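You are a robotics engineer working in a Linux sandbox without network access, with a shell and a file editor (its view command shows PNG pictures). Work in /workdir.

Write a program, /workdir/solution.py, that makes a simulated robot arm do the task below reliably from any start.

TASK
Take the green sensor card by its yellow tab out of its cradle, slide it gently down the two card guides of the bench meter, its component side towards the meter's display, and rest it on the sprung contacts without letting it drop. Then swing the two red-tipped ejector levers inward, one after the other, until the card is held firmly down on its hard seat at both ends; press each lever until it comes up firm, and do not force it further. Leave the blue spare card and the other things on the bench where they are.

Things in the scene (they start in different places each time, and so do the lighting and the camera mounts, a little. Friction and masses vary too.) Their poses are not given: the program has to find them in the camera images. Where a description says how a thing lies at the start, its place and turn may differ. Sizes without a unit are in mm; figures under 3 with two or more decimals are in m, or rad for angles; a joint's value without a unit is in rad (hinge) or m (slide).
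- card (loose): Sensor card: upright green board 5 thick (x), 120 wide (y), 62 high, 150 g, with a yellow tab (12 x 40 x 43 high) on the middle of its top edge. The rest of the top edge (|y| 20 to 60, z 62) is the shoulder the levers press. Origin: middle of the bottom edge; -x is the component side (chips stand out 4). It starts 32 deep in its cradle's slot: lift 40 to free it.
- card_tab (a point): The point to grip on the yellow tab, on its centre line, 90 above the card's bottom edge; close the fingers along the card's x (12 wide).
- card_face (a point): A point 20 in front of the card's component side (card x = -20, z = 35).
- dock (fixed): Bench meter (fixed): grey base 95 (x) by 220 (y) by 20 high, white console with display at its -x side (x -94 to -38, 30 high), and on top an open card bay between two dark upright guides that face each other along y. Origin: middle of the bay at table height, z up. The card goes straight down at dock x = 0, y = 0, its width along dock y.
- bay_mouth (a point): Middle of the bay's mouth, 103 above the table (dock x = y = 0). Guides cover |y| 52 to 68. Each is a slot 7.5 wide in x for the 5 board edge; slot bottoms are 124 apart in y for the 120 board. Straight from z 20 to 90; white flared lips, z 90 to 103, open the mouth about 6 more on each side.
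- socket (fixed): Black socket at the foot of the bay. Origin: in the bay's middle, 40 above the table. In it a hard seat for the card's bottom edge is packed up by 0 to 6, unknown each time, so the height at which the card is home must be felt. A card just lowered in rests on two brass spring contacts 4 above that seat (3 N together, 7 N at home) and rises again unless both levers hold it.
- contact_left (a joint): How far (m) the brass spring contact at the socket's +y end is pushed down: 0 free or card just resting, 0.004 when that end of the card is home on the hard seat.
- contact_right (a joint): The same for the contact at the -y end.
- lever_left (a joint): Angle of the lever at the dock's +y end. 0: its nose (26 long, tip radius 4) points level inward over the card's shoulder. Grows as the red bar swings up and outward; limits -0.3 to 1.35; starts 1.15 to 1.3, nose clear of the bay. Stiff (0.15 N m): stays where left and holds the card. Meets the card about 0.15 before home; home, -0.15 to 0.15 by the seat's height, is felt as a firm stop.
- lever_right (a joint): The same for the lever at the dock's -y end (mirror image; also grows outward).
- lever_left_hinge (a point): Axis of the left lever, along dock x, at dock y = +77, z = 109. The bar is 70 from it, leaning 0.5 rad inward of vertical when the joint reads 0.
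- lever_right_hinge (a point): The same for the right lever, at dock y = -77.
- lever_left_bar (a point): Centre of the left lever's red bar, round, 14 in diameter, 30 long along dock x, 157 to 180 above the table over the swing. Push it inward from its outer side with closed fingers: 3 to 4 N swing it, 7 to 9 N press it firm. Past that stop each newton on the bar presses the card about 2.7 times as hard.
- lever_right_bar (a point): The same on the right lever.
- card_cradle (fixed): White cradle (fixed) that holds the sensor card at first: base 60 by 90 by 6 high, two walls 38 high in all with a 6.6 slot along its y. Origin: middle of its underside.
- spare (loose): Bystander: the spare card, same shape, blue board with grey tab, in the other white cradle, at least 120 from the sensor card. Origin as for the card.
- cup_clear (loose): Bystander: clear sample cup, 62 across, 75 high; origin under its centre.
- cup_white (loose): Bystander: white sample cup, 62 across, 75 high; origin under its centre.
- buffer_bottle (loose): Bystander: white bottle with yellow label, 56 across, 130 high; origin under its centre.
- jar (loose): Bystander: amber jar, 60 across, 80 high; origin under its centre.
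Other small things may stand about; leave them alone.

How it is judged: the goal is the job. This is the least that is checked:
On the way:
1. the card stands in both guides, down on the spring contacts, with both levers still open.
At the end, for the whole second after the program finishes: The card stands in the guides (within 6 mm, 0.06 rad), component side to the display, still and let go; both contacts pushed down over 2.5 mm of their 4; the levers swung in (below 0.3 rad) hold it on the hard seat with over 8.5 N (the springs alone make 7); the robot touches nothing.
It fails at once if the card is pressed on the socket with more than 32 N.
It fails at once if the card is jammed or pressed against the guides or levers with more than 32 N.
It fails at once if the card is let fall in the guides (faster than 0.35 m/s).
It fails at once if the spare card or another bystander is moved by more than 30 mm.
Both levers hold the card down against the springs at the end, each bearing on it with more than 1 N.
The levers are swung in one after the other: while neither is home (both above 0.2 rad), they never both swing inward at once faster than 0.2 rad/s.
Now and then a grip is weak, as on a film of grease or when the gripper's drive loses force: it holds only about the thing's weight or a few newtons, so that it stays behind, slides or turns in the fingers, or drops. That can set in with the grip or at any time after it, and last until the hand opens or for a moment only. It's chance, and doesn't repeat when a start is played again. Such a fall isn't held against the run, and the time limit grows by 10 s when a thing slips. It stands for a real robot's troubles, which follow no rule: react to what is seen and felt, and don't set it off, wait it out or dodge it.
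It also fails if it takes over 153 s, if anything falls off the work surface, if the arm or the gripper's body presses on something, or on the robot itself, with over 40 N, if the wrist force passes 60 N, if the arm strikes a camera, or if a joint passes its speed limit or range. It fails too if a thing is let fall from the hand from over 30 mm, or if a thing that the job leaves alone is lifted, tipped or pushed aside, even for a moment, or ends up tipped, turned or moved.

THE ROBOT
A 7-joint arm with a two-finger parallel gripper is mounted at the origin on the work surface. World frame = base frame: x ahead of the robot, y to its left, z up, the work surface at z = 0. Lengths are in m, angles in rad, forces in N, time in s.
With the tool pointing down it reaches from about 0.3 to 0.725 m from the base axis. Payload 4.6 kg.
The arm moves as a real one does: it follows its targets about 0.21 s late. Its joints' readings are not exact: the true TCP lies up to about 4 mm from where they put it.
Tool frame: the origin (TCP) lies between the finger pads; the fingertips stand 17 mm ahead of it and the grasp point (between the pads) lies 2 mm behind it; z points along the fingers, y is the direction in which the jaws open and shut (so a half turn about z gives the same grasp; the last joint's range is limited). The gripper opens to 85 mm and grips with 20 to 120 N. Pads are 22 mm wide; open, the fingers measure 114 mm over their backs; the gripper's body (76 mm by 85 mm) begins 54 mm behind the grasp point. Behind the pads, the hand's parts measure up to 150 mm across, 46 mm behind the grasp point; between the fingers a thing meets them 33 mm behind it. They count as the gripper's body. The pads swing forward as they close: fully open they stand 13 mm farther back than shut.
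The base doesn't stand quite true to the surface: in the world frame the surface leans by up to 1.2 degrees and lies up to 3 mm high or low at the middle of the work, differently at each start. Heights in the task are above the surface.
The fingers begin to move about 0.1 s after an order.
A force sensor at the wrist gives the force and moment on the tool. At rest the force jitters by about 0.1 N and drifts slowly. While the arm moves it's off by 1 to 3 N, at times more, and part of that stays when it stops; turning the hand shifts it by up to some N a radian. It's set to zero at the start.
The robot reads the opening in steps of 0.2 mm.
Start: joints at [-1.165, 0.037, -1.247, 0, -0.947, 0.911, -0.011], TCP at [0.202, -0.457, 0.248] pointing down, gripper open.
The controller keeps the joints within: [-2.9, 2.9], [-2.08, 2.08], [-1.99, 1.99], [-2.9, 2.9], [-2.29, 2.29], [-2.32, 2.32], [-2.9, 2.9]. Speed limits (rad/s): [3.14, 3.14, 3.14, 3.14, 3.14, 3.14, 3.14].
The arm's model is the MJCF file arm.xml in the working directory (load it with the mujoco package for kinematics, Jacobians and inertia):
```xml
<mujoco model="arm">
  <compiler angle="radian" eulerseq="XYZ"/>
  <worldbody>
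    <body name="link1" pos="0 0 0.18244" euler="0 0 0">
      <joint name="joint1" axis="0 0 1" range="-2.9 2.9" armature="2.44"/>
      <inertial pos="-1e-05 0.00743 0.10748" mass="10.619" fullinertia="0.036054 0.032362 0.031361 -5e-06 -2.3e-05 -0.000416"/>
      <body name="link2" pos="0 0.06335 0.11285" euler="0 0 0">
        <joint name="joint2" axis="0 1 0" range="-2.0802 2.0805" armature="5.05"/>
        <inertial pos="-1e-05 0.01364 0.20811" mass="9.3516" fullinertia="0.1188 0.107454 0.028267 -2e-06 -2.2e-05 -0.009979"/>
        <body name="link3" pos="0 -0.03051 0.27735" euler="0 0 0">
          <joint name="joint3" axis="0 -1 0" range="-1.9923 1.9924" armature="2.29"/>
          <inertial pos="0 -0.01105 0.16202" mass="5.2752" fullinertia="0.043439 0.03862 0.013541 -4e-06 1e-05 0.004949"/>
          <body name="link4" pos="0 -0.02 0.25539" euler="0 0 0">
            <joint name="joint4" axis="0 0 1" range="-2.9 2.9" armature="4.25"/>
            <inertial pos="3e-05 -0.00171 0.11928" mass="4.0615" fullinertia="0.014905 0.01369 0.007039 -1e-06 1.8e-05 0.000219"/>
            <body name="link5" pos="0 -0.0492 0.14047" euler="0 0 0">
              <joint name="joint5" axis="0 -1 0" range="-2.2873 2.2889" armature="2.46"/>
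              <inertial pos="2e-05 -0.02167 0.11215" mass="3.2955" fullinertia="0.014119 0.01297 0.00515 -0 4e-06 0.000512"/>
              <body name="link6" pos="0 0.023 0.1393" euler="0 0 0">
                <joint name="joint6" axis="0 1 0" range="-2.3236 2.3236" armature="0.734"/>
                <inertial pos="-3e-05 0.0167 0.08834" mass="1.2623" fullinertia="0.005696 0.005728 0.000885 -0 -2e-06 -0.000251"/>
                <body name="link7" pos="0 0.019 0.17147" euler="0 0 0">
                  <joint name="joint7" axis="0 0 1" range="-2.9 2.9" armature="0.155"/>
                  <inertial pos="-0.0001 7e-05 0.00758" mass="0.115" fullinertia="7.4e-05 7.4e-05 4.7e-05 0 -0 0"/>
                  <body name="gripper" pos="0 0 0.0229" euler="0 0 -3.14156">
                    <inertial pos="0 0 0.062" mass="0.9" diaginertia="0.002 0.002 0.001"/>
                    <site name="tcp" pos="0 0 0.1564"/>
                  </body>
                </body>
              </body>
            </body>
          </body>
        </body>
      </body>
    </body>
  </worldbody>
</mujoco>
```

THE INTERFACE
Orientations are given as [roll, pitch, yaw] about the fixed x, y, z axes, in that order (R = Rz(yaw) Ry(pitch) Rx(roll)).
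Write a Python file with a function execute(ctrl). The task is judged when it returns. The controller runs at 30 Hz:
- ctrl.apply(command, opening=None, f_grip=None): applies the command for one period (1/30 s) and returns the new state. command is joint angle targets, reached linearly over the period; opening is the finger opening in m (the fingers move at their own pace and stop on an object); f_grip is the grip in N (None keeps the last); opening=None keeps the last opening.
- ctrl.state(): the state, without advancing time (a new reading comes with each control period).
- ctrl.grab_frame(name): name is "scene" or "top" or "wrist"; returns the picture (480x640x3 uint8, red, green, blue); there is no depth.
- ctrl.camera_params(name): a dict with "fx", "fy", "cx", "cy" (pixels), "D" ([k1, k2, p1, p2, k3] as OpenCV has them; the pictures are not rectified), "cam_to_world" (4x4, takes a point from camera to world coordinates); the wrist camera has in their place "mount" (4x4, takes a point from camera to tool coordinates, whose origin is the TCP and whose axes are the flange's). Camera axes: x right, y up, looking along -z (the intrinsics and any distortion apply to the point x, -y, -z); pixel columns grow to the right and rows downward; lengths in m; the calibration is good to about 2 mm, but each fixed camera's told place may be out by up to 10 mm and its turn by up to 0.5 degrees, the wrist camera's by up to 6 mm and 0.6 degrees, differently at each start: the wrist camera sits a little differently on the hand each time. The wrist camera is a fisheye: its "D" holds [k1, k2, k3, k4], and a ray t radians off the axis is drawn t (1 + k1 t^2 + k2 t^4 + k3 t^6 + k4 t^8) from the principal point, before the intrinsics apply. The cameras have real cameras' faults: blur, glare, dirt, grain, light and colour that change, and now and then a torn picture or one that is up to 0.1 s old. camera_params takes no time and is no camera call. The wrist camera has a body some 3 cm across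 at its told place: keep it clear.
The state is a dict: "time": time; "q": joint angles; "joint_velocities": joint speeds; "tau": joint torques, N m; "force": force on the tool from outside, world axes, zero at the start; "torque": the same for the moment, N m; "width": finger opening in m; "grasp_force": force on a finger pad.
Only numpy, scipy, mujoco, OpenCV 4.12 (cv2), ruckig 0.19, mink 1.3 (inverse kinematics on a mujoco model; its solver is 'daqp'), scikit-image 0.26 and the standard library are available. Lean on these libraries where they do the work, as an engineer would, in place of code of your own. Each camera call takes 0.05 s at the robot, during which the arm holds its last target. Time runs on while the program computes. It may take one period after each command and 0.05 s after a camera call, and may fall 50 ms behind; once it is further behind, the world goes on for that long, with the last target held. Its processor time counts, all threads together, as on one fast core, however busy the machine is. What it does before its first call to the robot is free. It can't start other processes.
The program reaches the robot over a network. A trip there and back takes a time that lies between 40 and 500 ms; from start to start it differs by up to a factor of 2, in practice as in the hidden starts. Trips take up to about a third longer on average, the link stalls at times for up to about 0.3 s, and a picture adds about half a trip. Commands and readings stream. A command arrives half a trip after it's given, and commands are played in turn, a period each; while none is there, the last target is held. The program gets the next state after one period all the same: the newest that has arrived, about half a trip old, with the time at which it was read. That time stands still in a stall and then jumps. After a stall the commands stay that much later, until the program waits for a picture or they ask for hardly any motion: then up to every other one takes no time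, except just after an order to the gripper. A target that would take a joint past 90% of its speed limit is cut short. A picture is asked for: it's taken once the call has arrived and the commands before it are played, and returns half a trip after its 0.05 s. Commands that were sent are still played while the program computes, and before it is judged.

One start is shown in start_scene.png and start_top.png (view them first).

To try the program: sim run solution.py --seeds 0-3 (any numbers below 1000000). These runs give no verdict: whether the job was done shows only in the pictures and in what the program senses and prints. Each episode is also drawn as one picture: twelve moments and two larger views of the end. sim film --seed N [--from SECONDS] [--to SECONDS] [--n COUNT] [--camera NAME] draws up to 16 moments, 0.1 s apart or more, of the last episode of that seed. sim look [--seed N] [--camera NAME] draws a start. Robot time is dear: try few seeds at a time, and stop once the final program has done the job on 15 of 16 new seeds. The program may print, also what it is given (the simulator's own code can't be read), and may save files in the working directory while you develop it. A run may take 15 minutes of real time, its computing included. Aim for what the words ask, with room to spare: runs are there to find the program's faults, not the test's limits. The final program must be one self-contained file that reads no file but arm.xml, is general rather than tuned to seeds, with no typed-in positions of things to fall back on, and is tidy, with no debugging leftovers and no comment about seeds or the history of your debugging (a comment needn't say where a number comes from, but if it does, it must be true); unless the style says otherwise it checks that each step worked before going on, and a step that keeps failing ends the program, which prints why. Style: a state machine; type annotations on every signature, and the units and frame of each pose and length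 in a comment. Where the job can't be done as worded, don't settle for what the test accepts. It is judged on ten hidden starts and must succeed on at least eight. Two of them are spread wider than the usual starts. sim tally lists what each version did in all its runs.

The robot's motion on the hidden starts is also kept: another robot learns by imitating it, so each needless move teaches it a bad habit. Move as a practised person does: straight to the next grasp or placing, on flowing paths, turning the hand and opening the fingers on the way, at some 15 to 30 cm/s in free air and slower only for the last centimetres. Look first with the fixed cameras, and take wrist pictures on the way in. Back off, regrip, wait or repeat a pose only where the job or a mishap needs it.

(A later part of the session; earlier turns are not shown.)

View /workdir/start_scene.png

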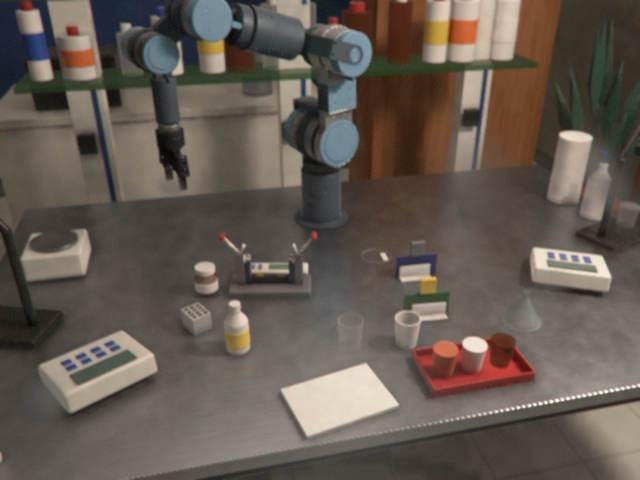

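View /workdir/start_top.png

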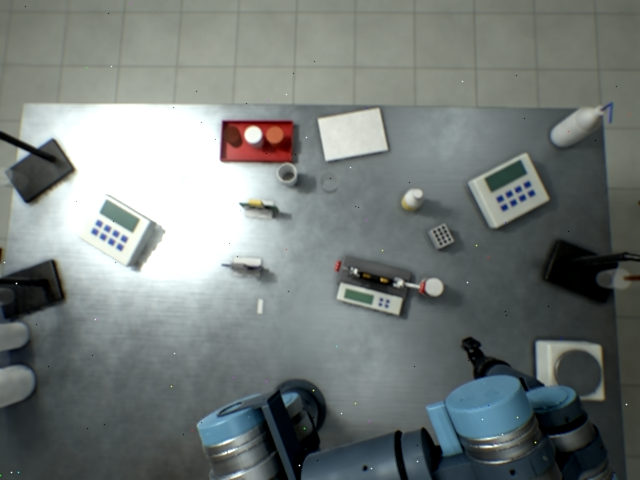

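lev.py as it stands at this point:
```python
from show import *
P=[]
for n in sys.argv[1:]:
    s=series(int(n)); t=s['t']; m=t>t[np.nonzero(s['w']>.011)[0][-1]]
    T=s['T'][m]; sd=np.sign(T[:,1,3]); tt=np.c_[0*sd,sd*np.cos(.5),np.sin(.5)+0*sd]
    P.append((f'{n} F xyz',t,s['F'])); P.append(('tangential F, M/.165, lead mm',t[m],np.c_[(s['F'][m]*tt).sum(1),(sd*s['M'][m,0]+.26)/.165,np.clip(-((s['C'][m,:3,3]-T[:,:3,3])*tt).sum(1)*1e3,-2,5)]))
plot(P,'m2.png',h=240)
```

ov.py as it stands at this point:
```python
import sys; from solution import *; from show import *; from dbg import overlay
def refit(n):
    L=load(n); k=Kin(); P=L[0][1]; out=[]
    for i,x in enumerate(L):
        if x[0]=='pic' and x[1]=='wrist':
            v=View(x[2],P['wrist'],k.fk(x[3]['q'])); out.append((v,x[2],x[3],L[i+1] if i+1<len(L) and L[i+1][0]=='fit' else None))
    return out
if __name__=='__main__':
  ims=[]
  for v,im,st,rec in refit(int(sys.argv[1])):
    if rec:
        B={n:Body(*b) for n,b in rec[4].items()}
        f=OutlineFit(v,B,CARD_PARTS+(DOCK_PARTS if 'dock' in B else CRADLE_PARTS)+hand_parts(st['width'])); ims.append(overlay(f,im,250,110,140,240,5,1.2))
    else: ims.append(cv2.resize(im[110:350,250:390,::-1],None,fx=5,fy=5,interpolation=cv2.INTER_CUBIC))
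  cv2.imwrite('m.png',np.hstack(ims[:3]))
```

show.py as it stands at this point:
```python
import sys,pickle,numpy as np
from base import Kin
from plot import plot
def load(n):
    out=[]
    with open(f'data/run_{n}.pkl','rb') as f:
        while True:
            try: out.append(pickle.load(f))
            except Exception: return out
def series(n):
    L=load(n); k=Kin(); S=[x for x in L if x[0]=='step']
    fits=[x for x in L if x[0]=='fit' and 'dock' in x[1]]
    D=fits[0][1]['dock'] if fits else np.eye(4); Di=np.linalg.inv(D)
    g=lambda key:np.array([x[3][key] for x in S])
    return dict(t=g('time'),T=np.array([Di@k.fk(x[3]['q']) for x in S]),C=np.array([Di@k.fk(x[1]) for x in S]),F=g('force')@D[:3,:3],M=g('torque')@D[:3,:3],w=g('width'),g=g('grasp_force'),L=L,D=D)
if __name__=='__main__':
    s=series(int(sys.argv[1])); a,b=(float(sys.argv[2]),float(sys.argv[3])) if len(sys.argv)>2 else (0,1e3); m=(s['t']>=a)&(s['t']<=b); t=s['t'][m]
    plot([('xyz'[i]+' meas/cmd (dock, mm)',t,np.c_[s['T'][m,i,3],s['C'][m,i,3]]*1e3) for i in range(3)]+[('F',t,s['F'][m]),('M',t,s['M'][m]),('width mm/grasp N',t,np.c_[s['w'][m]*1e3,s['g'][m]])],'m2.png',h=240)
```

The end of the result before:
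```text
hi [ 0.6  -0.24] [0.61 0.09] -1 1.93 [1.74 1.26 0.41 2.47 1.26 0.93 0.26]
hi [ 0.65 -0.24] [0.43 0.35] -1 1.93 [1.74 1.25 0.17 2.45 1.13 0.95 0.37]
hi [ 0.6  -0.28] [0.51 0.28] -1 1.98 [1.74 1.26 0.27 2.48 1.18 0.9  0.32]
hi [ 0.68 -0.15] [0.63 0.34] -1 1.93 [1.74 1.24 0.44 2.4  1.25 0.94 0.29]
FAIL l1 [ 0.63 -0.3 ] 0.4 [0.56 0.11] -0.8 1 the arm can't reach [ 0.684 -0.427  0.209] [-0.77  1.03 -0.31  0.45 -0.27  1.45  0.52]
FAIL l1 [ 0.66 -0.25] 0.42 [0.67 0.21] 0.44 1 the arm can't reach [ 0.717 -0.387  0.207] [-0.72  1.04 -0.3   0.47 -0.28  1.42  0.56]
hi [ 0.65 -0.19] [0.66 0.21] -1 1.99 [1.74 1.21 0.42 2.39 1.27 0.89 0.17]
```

```bash
cd /workdir; echo 3 > data/batch; sim run dev.py --seeds 9,13,14,18 > o1.txt; cat o1.txt; python lev.py $(grep ' log ' o1.txt | awk '{print $2}')
```

View /workdir/m2.png

```text
seed 9: ran (46.32 s, 0.81 s of it while the program computed)
  peaks (forces smoothed over 0.04 s; joint_speed as a share of its limit): {'wrist_N': 8.63, 'joint_speed': 0.35}
  printed:
    log 331790
      0.0 s  SURVEY
      1.4 s  SIGHT_CARD
       fit {'tool': 0.75, 'palm': 0.79, 'card': 0.99} [-0.5  0.   1.3 -0.3 -0.7  0.1  0.1 -0.2 -1.2 -0.4  0.3 -0. ]
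    chips 0.8533329986273465
      6.2 s  GRASP
      9.0 s  CARRY
     11.7 s  SIGHT_BAY
    grip [-0.    -0.9   -0.996] [-0.01  0.   -0.  ]
       fit {'card': 0.63, 'dock': 1.0, 'contacts': 1.0, 'left': 0.5, 'right': 0.94} [ 0.4 -0.1 -0.1 -0.2 -0.8  0.  -0.8 -0.1  0.1  0.  -0.1 -0.1 -0.1  0.3 -0.8 -0.2  0.9 -0.8 -0.   0.  -0.1]
     12.8 s  LOWER
    rest 0.04987672459242897 0.04631227457628091 [-0.468  0.593  2.793]
     22.1 s  RELEASE
     22.7 s  SWING_LEVER
    lever -1 from 0.2208702541275382 angle 0.059932435181983476 2.790461041181864 7.165135547809052 -0.09999999999999998
     33.2 s  SWING_LEVER
    lever 1 from 0.18087025412753818 angle 0.06387822634648596 2.916350362415401 7.1407270583066405 0.0
     42.1 s  INSPECT
       fit {'dock': 1.0, 'contacts': 1.0, 'left': 0.86, 'right': 0.83, 'card': 0.94} [ 0.2 -0.2  0.1 -0.3 -0.6 -0.3 -0.3 -0.3 -0.  -0.2  1.1 -0.5 -0.  -1.6 -1.2  0.  -0.  -0.5  0.1  0.1  0.6]
    angles [0.096 0.074] [ 0.009 -0.062 42.825]
    The card is on its seat under both levers.
seed 13: ran (53.43 s, 0.95 s of it while the program computed)
  peaks (forces smoothed over 0.04 s; joint_speed as a share of its limit): {'wrist_N': 9.34, 'joint_speed': 0.28}
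  printed:
    log 305799
      0.0 s  SURVEY
      1.1 s  SIGHT_CARD
       fit {'tool': 0.78, 'palm': 0.79, 'card': 0.93} [-0.7  0.   2.1  0.1 -0.6  0.1 -0.  -0.4 -0.7 -0.2  0.7 -0.5]
    chips 1.3427486413910683
      6.0 s  GRASP
      8.7 s  CARRY
     12.0 s  SIGHT_BAY
    grip [0.    0.8   1.018] [0.02 0.   0.  ]
       fit {'card': 0.78, 'dock': 1.0, 'left': 0.5, 'right': 0.87} [ 0.   0.1 -0.  -0.2 -0.8  0.1 -1.3 -0.5  0.5  0.2 -0.5 -0.3  0.4  0.1 -0.5  0.2  1.4  1.2  0.  -0.1 -0.3]
     12.9 s  LOWER
    rest 0.04946689743056977 0.045848355972605837 [-0.321  0.088  2.831]
     21.8 s  RELEASE
     22.4 s  SWING_LEVER
    lever -1 from 0.20502360825054236 angle 0.08974027574208186 2.366014630870001 6.7980055522111975 0.0
     31.0 s  SWING_LEVER
    lever 1 from 0.19974027574208186 angle 0.0864960927589183 3.632716571205304 7.1424146283871215 0.0
     39.5 s  INSPECT
       fit {'dock': 0.99, 'contacts': 0.91, 'left': 0.42, 'right': 0.95, 'card': 0.8} [ 0.2  0.   0.1 -0.1 -0.3 -0.1 -0.3 -0.1  0.3  0.   0.6 -0.1 -0.  -1.8 -1.7  0.3 -0.4  0.3 -0.1 -0.4  0.1]
    angles [0.11  0.099] [ 0.251 -0.801 46.383]
             a lever isn't home
     41.8 s  SWING_LEVER
    lever 1 from 0.22 angle 0.08205340966125453 0.04546454579805001 5.646520948856683 0.0
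     49.4 s  INSPECT
       fit {'dock': 0.99, 'contacts': 0.91, 'left': 0.64, 'right': 0.94, 'card': 0.76} [ 0.1 -0.   0.2 -0.1 -0.3 -0.1 -0.3 -0.3  0.5  0.1  0.4 -0.2  0.  -1.8 -1.6  0.3 -0.2 -0.1  0.1 -0.4 -0.1]
    angles [0.106 0.096] [ 0.324 -0.429 44.525]
    The card is on its seat under both levers.
seed 14: ran (52.27 s, 0.64 s of it while the program computed)
  peaks (forces smoothed over 0.04 s; joint_speed as a share of its limit): {'wrist_N': 9.09, 'joint_speed': 0.33}
  printed:
    log 366618
      0.0 s  SURVEY
      1.5 s  SIGHT_CARD
       fit {'tool': 0.86, 'palm': 0.57, 'card': 0.98} [-0.4 -0.7  0.8  0.1  0.4  0.4 -0.1 -0.5 -1.1 -0.3 -0.5 -0.1]
    chips 1.0394007672017151
      6.4 s  GRASP
      9.4 s  CARRY
     12.9 s  SIGHT_BAY
    grip [-0.    -0.1    1.004] [ 0.01  0.   -0.  ]
       fit {'card': 0.85, 'dock': 0.99, 'contacts': 1.0, 'right': 1.0} [-0.4 -0.1  0.2 -0.3 -0.7 -0.2 -0.5 -0.6  0.3  0.  -0.1 -0.4  0.1 -0.1 -0.5 -0.2 -0.6 -2.1 -0.5  0.  -0.9]
     14.0 s  LOWER
    rest 0.045092919805502105 0.04145272935538463 [-0.56   0.151  2.86 ]
     24.9 s  RELEASE
     25.7 s  SWING_LEVER
    lever -1 from 0.03658483083208988 angle -0.1361270951868132 2.8949098282660906 7.134812369596815 0.0
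     38.0 s  SWING_LEVER
    lever 1 from -0.003415169167910119 angle -0.13784602888675748 3.351615827072636 7.188579094730635 0.0
     47.9 s  INSPECT
       fit {'dock': 1.0, 'contacts': 1.0, 'left': 0.95, 'right': 0.98, 'card': 0.86} [-0.1 -0.1  0.1 -0.1 -0.1 -0.1 -0.3 -0.2 -0.1 -0.1 -0.1 -0.3 -0.   1.8  2.1  0.7  0.3 -0.4  0.1  0.1 -0.2]
    angles [-0.107 -0.125] [ 0.706  0.571 43.266]
    The card is on its seat under both levers.
seed 18: ran (56.36 s, 0.71 s of it while the program computed)
  peaks (forces smoothed over 0.04 s; joint_speed as a share of its limit): {'wrist_N': 9.73, 'joint_speed': 0.3}
  printed:
    log 327544
      0.0 s  SURVEY
      1.5 s  SIGHT_CARD
       fit {'tool': 0.69, 'palm': 0.83, 'card': 0.81} [-0.2 -1.   2.4  0.4  0.6 -0.6 -0.2 -1.1 -0.7 -0.1 -0.7 -0.3]
    chips 0.7985540506085684
      6.2 s  GRASP
      9.1 s  CARRY
     12.3 s  SIGHT_BAY
    grip [ 0. -2.  2.] [-0.  0.  0.]
       fit {'card': 0.84, 'dock': 1.0, 'contacts': 1.0, 'right': 0.98} [-0.3  0.4  0.3 -0.5 -1.5  0.1 -2.1 -2.   1.   0.5 -0.5 -0.6 -0.   0.2 -0.2  1.2 -1.1 -0.6 -0.4  0.  -0.4]
     13.5 s  LOWER
    rest 0.0481094321007675 0.04450748573535612 [-0.666 -0.045  2.642]
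     23.9 s  RELEASE
     24.6 s  SWING_LEVER
    lever -1 from 0.15268342487595496 angle -0.07349230106250289 2.9915277547872634 7.101045074561465 0.0
     38.1 s  SWING_LEVER
    lever 1 from 0.11268342487595495 angle -0.1229654364104249 3.448262147406993 7.221538296290314 0.0
     52.0 s  INSPECT
       fit {'dock': 0.97, 'contacts': 1.0, 'left': 0.92, 'right': 0.85, 'card': 0.83} [-0.  -0.   0.1 -0.2 -0.5 -0.2 -0.5 -0.5 -0.2  0.2  0.4 -0.6 -0.   1.2  1.7 -0.2  0.2 -0.7 -0.1  0.2 -0.1]
    angles [-0.075 -0.102] [-0.221  0.388 42.377]
    The card is on its seat under both levers.
seed 9 drawn, picture: /workdir/pics/film_20_9.png
seed 13 drawn, picture: /workdir/pics/film_20_13.png
seed 14 drawn, picture: /workdir/pics/film_20_14.png
seed 18 drawn, picture: /workdir/pics/film_20_18.png
4 run
```

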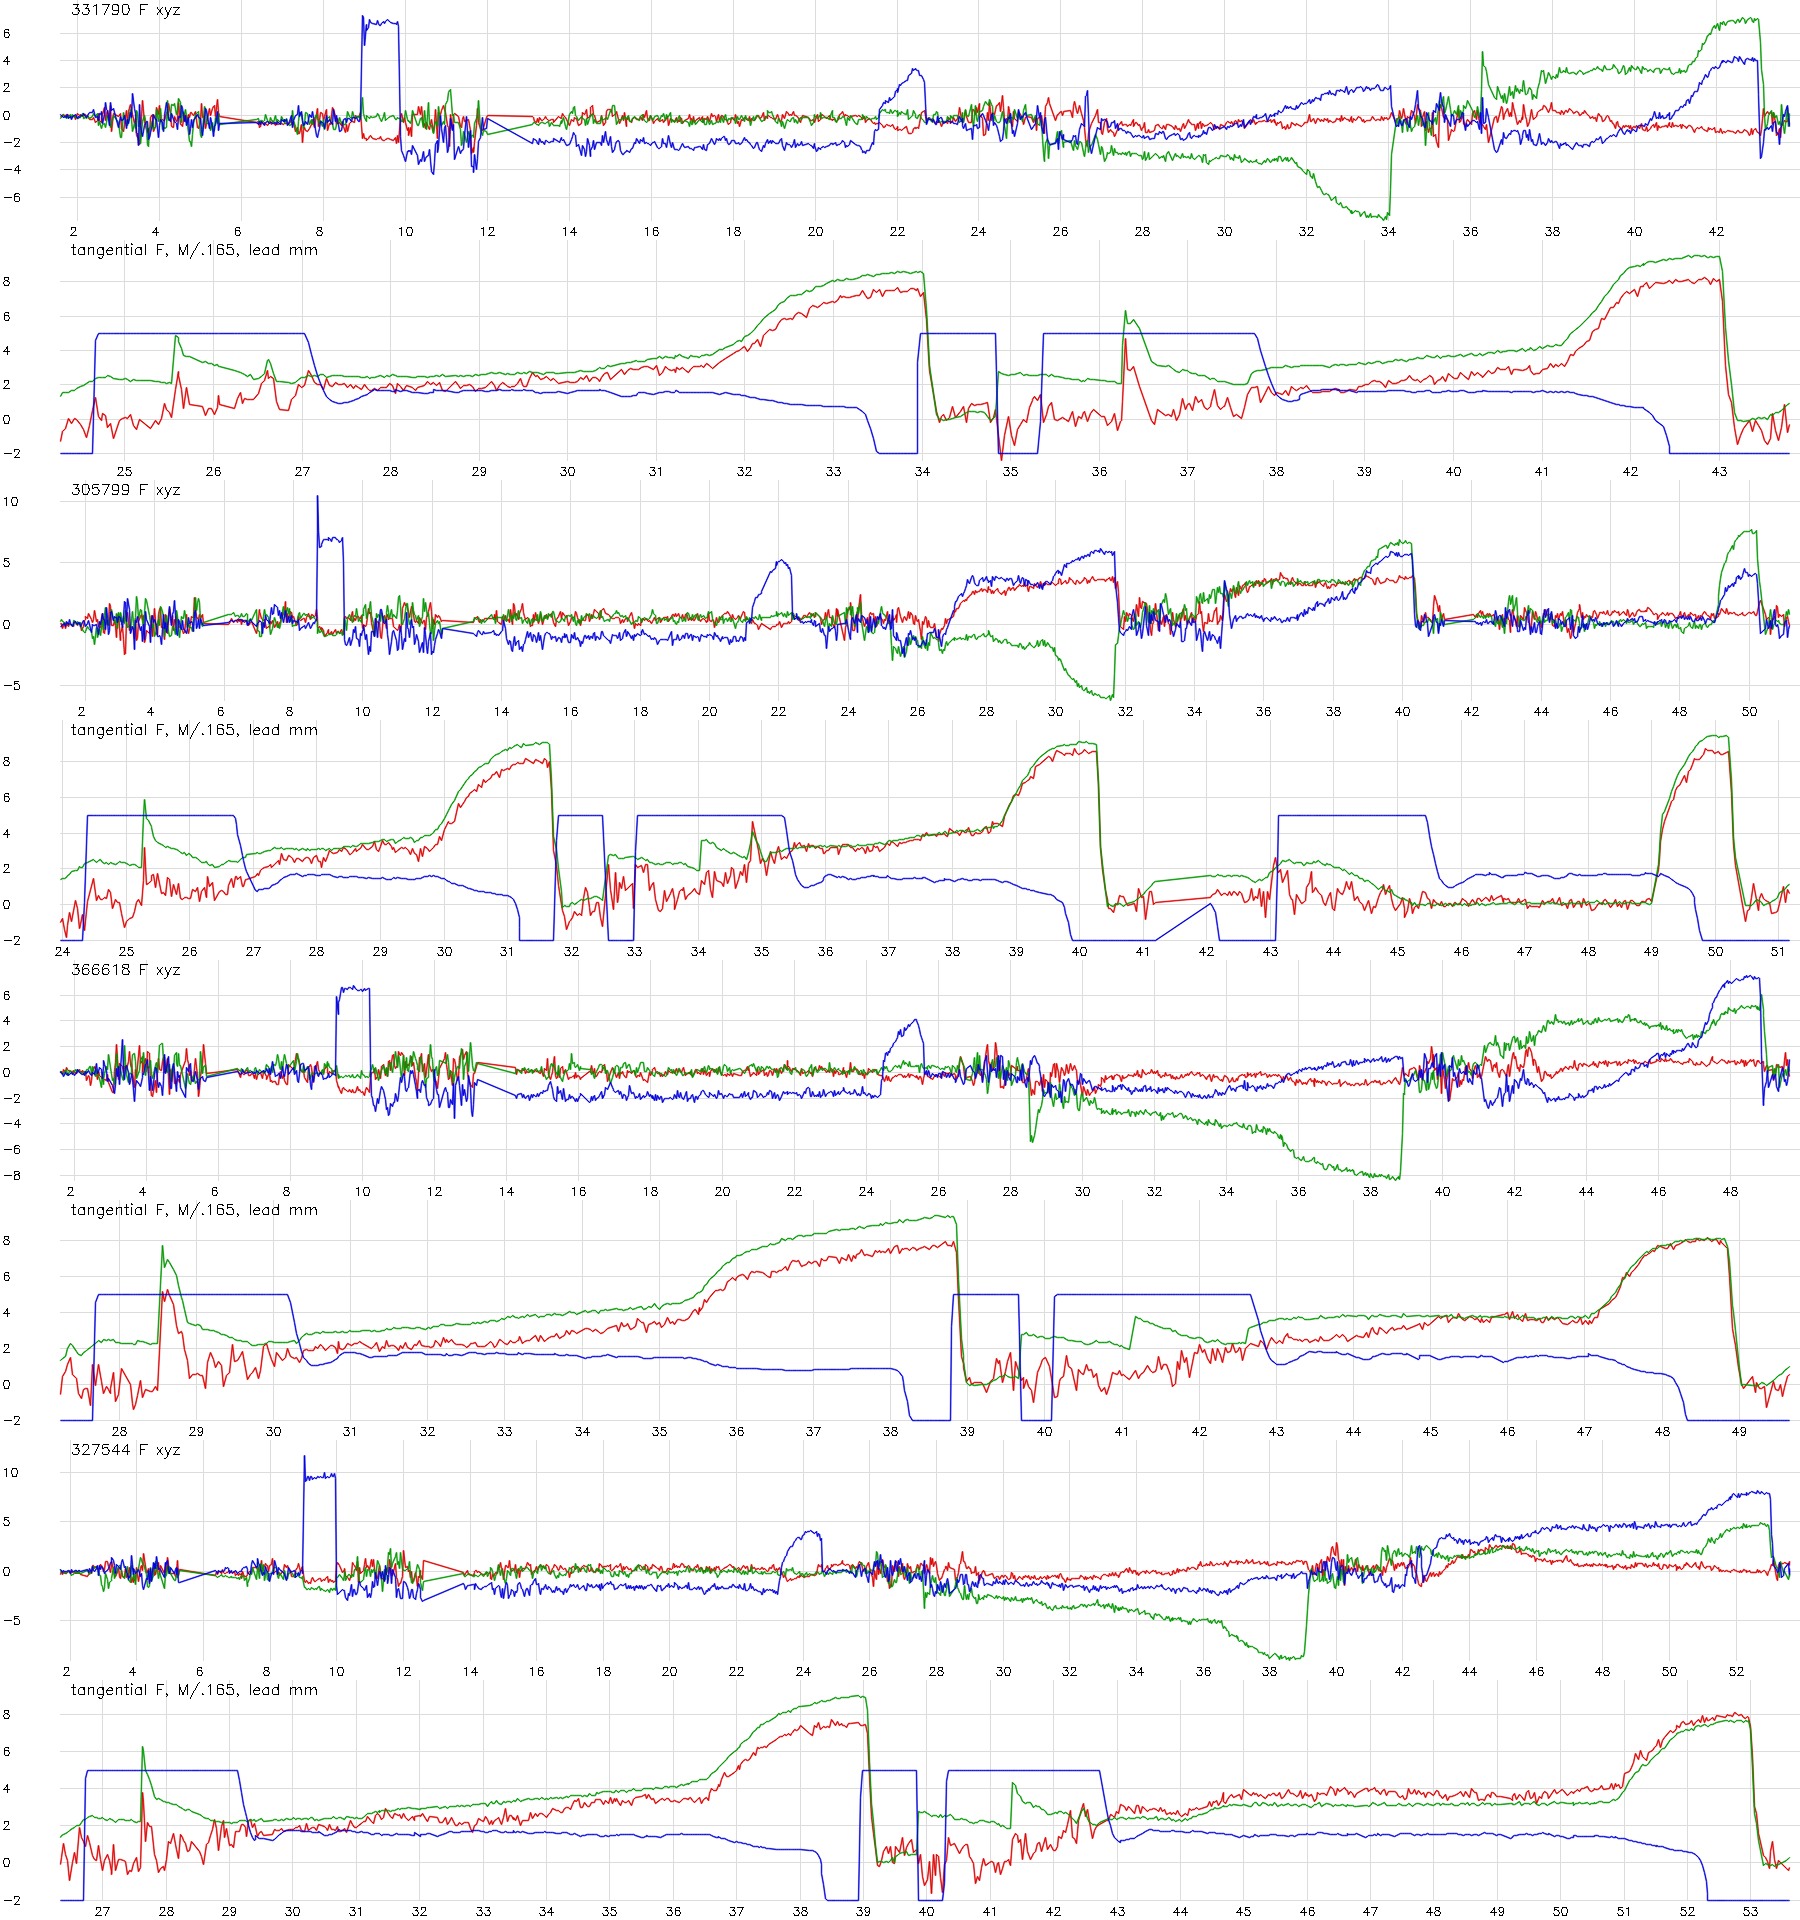

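```bash
cd /workdir; sim tally; cat > mont.py <<'E'
from ov import *
ims=[]
for n in sys.argv[1:]:
  row=[]
  for v,im,st,rec in refit(int(n))[:3]:
    if not rec: continue
    B={n:Body(*b) for n,b in rec[4].items()}
    f=OutlineFit(v,B,(EDGE_ON_CARD_PARTS+DOCK_PARTS if 'dock' in B else CARD_PARTS+CRADLE_PARTS+hand_marks(st['width']))+hand_parts(st['width'])); row.append(overlay(f,im,240,110,160,250,2,1.1))
    if 'dock' in B and B['card'].parent=='dock': print(n,[round(f.tint_of(p)) for p in (TAB,*BARS.values())])
  ims.append(np.hstack((row+[np.zeros_like(row[0])]*3)[:3]))
if len(ims)%2: ims.append(0*ims[0])
cv2.imwrite('m.png',np.vstack([np.hstack(ims[i:i+2]) for i in range(0,len(ims),2)]))
E
python mont.py 331790 305799 366618 327544 261312 234891; python - <<'E'
from show import *
import glob
for f in sorted(glob.glob('data/run_*.pkl')):
    n=int(f[9:-4]); L=load(n); S=[x[3] for x in L if x[0]=='step']; g=np.array([s['grasp_force'] for s in S if .011<s['width']<.0125])
    if len(g)>30: print(n,g[5:-5].min().round(1),g.max().round(1))
E
```

View /workdir/m.png

```text
version 1, probe0.py: 1 runs, on seeds 1; peak wrist force 0 N, highest fall 0 mm, largest shift of a thing to be left alone 0 mm
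version 2, probe1.py: 1 runs, on seeds 1; peak wrist force 78 N, highest fall 0 mm, largest shift of a thing to be left alone 0 mm
version 3, probe1.py: 1 runs, on seeds 1; peak wrist force 1 N, highest fall 0 mm, largest shift of a thing to be left alone 0 mm
version 4, dev.py: 1 runs, on seeds 0; peak wrist force 28 N, highest fall 0 mm, largest shift of a thing to be left alone 0 mm
version 5, dev.py: 4 runs, on seeds 2-5; peak wrist force 34 N, highest fall 0 mm, largest shift of a thing to be left alone 0 mm
version 6, dev_sides.py: 4 runs, on seeds 5-8; peak wrist force 1 N, highest fall 0 mm, largest shift of a thing to be left alone 0 mm
version 7, dev.py: 4 runs, on seeds 9-12; peak wrist force 16 N, highest fall 0 mm, largest shift of a thing to be left alone 0 mm
version 8, dev.py: 4 runs, on seeds 9,13-14,18; peak wrist force 10 N, highest fall 0 mm, largest shift of a thing to be left alone 0 mm
The program as it stands hasn't run.
331790 [81, 48, 55]
305799 [89, 84, 81]
366618 [103, 131, 119]
327544 [59, 44, 52]
261312 [89, 78, 81]
234891 [104, 89, 101]
0 21.6 23.8
1 14.6 23.7
2 20.9 23.9
204684 21.8 23.9
231790 21.4 22.8
234891 21.9 24.0
261312 19.4 22.1
3 22.7 24.2
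305799 22.6 24.3
327544 22.2 24.2
331790 21.6 23.0
366618 22.1 23.2
```

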